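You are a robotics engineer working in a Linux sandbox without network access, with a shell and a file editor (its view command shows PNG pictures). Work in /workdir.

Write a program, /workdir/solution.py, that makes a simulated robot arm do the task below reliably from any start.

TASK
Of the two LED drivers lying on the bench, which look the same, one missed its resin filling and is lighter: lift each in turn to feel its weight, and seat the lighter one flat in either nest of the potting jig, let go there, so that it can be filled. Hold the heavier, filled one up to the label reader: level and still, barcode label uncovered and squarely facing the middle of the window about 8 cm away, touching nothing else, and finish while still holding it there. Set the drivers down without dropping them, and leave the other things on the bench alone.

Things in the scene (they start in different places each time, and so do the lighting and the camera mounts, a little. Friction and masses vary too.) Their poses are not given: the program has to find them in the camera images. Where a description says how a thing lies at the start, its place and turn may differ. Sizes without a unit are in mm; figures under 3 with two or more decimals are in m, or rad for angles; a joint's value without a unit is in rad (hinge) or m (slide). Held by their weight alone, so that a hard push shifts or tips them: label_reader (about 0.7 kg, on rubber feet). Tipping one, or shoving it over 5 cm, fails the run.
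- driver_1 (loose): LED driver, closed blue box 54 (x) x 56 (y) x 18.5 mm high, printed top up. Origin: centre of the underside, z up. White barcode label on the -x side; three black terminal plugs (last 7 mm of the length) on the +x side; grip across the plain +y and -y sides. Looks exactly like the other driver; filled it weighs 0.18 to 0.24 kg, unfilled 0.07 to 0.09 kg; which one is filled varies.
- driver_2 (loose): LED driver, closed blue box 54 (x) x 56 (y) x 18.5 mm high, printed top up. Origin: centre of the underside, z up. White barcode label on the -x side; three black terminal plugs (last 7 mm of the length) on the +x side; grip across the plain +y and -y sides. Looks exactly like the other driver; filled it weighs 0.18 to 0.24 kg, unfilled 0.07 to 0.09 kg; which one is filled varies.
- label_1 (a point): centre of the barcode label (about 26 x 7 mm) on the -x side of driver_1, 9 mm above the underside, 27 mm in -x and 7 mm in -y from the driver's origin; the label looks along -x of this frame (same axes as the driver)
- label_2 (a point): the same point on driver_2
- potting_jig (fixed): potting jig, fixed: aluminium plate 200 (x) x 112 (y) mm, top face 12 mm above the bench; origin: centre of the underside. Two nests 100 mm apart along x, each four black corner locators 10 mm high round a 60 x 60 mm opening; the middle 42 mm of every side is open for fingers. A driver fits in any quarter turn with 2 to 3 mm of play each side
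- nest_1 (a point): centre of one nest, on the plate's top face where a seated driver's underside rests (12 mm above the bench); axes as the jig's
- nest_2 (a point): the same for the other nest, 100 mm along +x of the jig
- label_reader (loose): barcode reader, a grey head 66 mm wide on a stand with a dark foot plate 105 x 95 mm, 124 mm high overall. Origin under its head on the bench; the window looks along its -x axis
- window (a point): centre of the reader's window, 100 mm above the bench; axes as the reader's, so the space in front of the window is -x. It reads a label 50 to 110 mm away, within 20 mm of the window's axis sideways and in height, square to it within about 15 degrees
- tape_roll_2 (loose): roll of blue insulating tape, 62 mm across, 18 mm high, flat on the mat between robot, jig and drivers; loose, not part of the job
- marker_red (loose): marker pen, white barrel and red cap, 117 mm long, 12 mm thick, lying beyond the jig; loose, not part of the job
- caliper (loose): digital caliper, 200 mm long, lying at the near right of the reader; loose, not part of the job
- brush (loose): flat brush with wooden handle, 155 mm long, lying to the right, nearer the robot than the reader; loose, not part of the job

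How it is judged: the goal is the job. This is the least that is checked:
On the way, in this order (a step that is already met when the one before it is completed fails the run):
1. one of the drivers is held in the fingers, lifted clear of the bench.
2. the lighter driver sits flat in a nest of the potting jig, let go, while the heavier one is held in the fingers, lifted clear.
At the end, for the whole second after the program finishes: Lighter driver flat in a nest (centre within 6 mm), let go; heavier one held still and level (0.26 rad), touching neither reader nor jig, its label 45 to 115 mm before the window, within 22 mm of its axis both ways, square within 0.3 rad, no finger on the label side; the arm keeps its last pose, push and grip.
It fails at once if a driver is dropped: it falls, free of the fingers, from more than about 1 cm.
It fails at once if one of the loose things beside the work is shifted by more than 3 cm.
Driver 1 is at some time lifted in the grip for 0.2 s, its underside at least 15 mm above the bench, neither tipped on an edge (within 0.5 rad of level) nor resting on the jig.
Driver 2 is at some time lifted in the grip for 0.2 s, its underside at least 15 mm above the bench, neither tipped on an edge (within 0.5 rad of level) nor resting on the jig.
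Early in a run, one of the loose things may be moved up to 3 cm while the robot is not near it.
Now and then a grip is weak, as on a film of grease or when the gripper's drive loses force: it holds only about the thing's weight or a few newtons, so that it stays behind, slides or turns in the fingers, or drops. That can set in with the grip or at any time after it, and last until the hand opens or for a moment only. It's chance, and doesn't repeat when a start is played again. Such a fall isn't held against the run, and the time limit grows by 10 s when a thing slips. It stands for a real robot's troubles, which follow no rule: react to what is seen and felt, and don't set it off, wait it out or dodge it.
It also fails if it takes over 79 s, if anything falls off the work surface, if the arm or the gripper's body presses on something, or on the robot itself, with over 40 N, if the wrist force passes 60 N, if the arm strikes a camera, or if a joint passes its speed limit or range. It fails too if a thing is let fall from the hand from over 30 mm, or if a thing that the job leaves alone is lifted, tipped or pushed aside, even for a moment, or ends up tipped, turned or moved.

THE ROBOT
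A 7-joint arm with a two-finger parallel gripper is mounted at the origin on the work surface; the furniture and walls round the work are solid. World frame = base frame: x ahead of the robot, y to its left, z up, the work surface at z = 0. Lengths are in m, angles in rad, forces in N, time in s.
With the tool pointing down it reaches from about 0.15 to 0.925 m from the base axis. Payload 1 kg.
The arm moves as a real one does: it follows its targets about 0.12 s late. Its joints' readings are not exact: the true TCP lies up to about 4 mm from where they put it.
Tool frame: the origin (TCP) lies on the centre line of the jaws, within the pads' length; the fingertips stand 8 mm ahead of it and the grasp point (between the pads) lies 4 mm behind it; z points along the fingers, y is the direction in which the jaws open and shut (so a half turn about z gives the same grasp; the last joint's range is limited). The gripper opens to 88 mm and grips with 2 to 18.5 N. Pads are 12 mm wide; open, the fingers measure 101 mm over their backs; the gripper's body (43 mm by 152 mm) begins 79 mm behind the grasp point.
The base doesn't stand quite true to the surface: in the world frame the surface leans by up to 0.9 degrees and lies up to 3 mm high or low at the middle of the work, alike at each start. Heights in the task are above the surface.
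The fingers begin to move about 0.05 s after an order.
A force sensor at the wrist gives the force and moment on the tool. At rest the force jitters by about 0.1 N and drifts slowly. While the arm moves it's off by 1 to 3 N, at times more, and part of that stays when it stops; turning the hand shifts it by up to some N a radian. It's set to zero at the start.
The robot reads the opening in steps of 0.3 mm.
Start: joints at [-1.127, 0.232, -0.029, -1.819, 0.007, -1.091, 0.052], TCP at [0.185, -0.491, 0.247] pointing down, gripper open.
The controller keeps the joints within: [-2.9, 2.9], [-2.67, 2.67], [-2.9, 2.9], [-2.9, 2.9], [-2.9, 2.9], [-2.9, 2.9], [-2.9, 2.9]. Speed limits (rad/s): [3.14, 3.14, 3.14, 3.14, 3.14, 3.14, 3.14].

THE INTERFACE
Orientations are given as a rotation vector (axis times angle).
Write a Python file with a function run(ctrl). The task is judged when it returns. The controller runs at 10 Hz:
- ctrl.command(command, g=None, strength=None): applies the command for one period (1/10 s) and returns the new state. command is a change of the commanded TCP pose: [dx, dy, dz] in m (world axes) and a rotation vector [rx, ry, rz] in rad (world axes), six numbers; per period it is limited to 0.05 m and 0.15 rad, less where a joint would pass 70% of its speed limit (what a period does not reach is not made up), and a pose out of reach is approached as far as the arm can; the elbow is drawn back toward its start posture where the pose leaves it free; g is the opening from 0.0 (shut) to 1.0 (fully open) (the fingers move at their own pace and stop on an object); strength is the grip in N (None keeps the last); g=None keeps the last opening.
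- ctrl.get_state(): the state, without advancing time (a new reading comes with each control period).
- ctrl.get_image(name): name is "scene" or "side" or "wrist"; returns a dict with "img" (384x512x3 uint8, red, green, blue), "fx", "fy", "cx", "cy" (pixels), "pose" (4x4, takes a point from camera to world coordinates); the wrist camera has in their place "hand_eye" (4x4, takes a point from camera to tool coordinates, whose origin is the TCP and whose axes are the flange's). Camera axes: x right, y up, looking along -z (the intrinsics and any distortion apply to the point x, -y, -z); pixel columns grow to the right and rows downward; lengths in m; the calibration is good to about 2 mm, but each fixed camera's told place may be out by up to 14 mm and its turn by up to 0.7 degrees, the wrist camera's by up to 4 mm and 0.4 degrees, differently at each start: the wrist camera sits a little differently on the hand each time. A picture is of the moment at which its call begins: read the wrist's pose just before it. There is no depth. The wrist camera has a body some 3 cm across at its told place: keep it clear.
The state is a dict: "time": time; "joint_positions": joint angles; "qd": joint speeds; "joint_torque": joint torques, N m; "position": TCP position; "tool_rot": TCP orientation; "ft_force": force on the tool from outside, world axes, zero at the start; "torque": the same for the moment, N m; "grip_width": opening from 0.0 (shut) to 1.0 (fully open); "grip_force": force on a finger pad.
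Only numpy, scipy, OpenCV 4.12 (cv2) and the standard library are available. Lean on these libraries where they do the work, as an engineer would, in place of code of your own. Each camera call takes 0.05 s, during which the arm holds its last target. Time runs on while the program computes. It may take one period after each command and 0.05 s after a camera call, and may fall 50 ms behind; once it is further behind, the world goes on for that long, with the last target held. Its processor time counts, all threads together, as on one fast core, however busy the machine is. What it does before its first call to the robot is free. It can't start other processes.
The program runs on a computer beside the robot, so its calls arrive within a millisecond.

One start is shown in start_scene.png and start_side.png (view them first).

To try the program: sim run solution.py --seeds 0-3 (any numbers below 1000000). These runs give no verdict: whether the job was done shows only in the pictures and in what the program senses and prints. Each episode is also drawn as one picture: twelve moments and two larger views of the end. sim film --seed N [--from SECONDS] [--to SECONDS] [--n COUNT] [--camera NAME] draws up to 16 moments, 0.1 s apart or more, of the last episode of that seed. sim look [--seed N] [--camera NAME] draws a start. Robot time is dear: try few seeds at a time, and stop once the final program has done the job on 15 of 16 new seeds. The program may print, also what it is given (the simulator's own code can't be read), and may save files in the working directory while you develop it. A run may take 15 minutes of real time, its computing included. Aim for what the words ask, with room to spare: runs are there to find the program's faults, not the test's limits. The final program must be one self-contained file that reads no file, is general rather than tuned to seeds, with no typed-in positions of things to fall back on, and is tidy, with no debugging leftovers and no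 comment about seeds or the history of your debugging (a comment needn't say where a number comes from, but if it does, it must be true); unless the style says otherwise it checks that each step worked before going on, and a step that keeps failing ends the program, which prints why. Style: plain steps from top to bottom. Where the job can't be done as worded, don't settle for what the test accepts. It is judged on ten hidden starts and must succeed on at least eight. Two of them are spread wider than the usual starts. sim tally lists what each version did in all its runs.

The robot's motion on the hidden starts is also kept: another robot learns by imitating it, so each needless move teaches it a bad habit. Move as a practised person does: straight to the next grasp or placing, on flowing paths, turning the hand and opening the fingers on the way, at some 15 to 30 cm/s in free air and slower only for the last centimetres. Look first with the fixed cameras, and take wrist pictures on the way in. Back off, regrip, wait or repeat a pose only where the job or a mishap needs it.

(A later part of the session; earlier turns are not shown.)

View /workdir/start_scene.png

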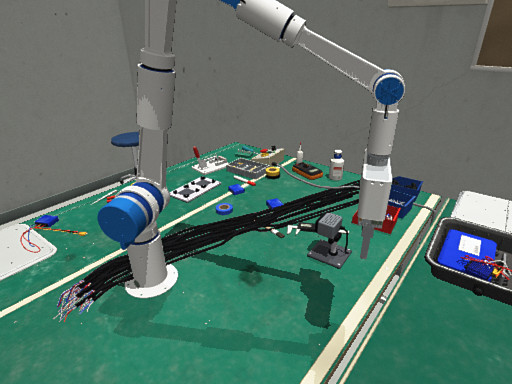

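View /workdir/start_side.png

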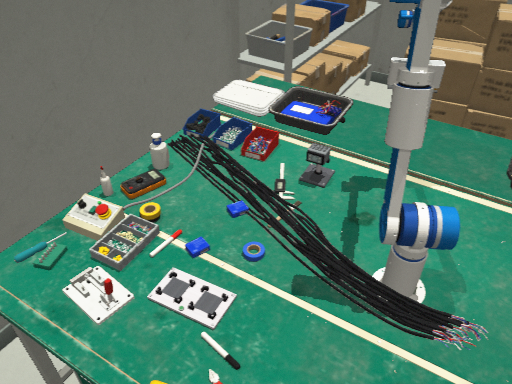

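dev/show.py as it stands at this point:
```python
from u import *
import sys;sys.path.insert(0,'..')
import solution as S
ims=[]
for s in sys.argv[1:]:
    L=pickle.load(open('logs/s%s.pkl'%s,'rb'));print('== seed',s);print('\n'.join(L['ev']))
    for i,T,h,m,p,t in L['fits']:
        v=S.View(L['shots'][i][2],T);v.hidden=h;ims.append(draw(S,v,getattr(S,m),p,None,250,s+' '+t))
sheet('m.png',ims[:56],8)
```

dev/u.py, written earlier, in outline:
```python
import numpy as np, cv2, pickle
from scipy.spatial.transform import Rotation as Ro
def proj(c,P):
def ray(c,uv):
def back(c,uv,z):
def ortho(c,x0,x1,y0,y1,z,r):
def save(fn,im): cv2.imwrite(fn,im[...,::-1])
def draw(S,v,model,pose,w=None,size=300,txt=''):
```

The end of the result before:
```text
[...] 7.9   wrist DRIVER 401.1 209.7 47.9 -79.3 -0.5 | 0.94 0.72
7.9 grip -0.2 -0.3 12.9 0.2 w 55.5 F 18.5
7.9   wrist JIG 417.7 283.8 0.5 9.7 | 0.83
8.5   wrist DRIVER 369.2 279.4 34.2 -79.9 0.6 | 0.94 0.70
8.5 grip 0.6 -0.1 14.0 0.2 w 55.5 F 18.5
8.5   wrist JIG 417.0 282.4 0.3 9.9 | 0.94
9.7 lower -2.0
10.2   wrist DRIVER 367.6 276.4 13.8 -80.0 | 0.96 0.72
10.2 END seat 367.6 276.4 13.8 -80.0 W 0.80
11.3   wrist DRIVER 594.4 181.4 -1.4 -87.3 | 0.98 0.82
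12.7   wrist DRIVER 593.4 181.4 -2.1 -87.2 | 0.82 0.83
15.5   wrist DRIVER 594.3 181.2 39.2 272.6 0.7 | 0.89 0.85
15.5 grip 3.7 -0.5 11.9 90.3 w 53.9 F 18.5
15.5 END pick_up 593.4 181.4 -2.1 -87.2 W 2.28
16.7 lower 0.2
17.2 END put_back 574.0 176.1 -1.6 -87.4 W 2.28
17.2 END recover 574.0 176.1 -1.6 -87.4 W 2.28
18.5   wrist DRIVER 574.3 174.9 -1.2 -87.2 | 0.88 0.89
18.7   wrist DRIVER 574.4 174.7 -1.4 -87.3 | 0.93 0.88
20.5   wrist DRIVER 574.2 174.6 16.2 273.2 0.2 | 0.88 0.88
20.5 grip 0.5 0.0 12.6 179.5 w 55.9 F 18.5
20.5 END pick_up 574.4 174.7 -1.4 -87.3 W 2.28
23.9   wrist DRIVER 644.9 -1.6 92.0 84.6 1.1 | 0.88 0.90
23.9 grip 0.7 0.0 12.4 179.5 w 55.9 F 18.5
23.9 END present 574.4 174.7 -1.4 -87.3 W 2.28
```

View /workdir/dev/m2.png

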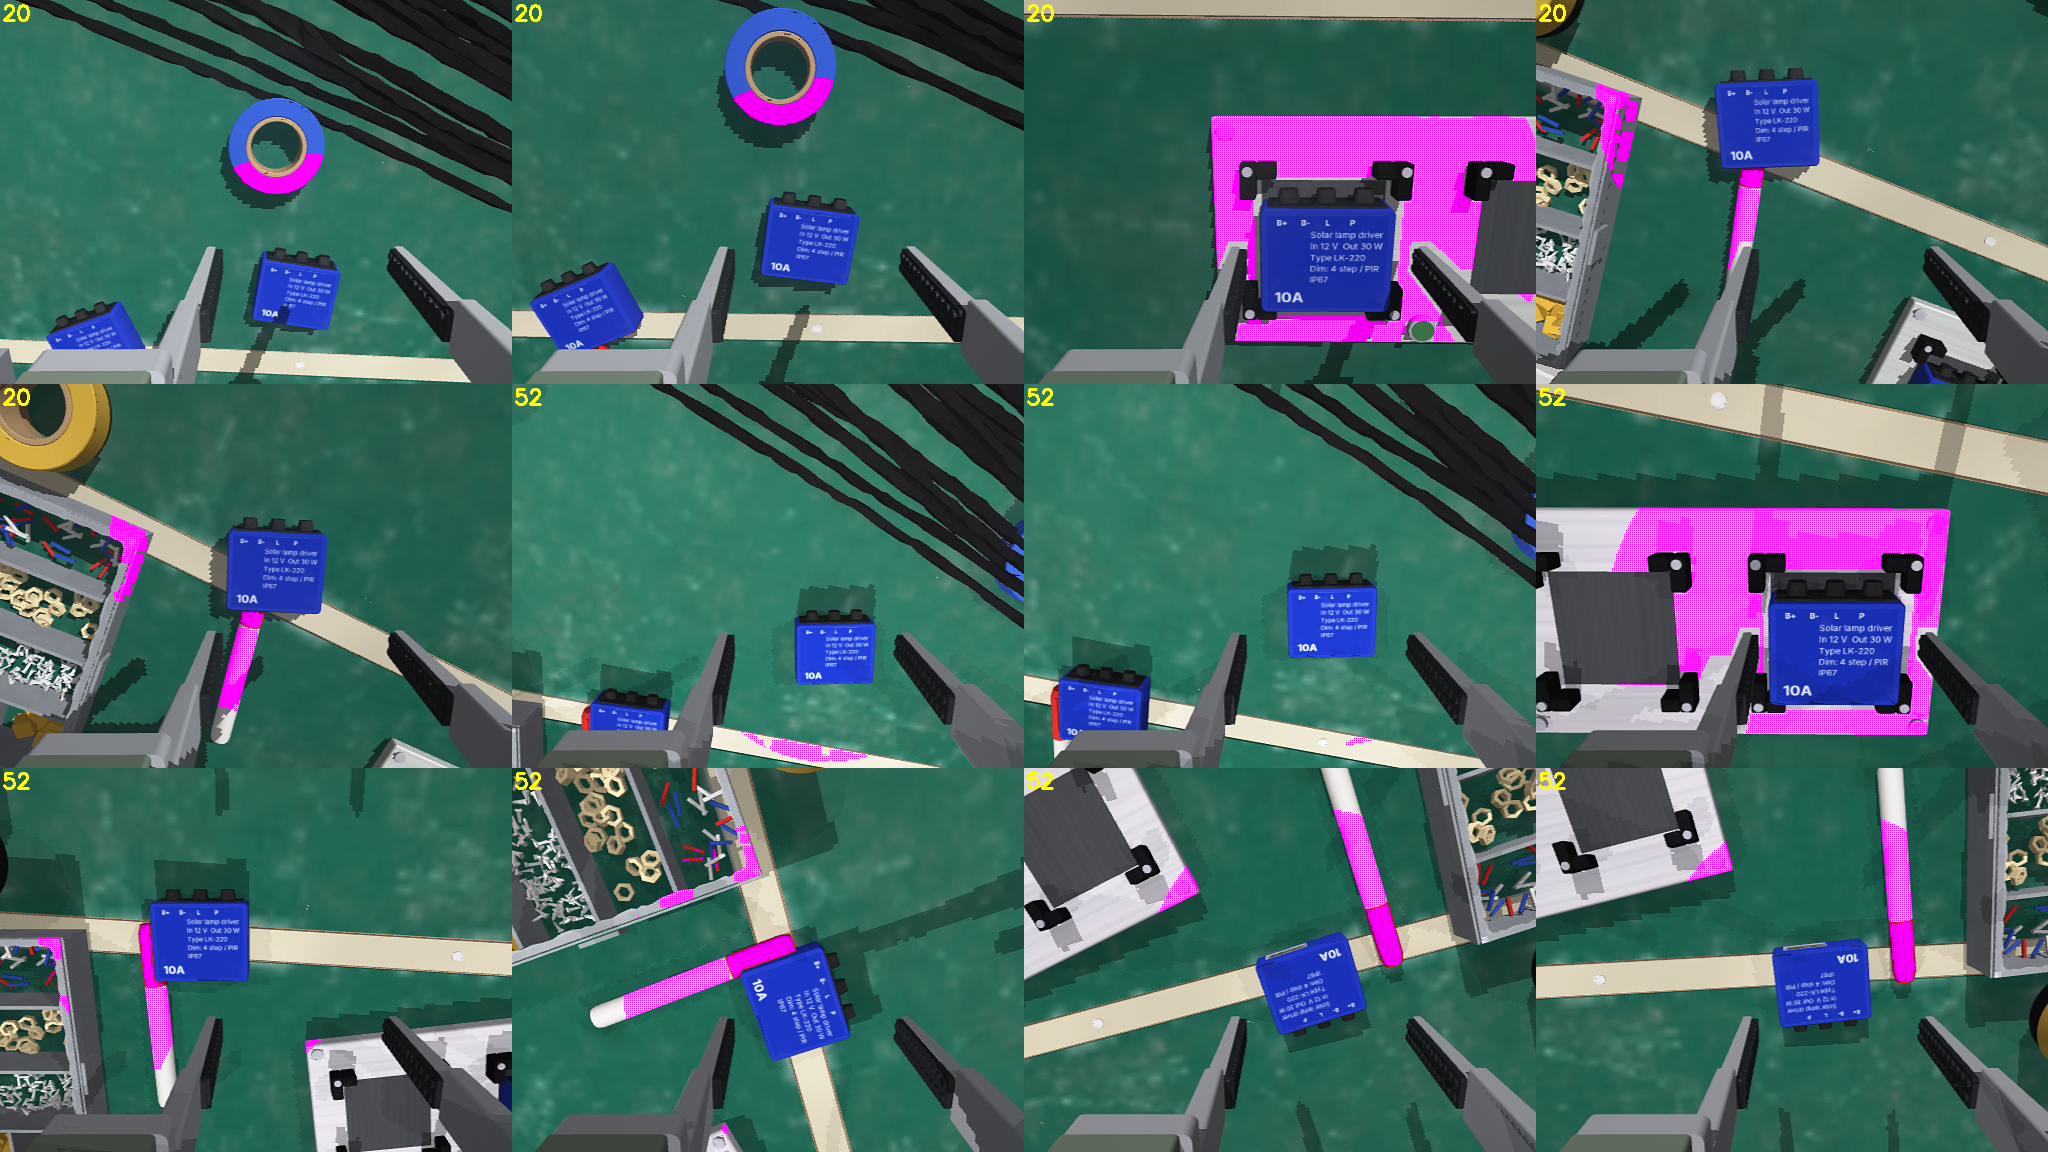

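```bash
cd /workdir/dev; python3 show.py 26; python3 -c "
from u import *
ims=[]
for s in (26,3):
    L=pickle.load(open('logs/s%d.pkl'%s,'rb'));ims+=[r['img'] for n,st,r in L['shots'][2:] if n=='wrist'][:4]
sheet('m2.png',ims,4)"
```

View /workdir/dev/m2.png

View /workdir/pics/film_12_52.png

```text
== seed 26
0.0 cam -2.5 -1.2 -0.3 survey 390.2 281.1 -0.0 5.3 ; 541.3 -106.2 -0.0 -100.0 ; 460.8 39.9 -0.0 -50.0 ; 603.3 159.9 -0.0 30.0
2.2   wrist READER 554.6 -112.5 -0.0 -109.6 | 0.40
2.4   side READER 541.6 -106.5 -0.0 -99.6 | 0.90
2.4   wrist READER 549.8 -113.1 0.1 -101.5 | 0.45
2.6   side READER 541.6 -106.9 -0.0 -99.2 | 0.89
2.6   wrist READER 549.2 -113.5 0.1 -101.4 | 0.53
2.8   side READER 541.5 -106.7 -0.0 -99.5 | 0.88
2.8   wrist READER 548.0 -115.1 -0.0 -101.1 | 0.44
3.0   side READER 541.6 -106.8 -0.0 -99.7 | 0.87
```

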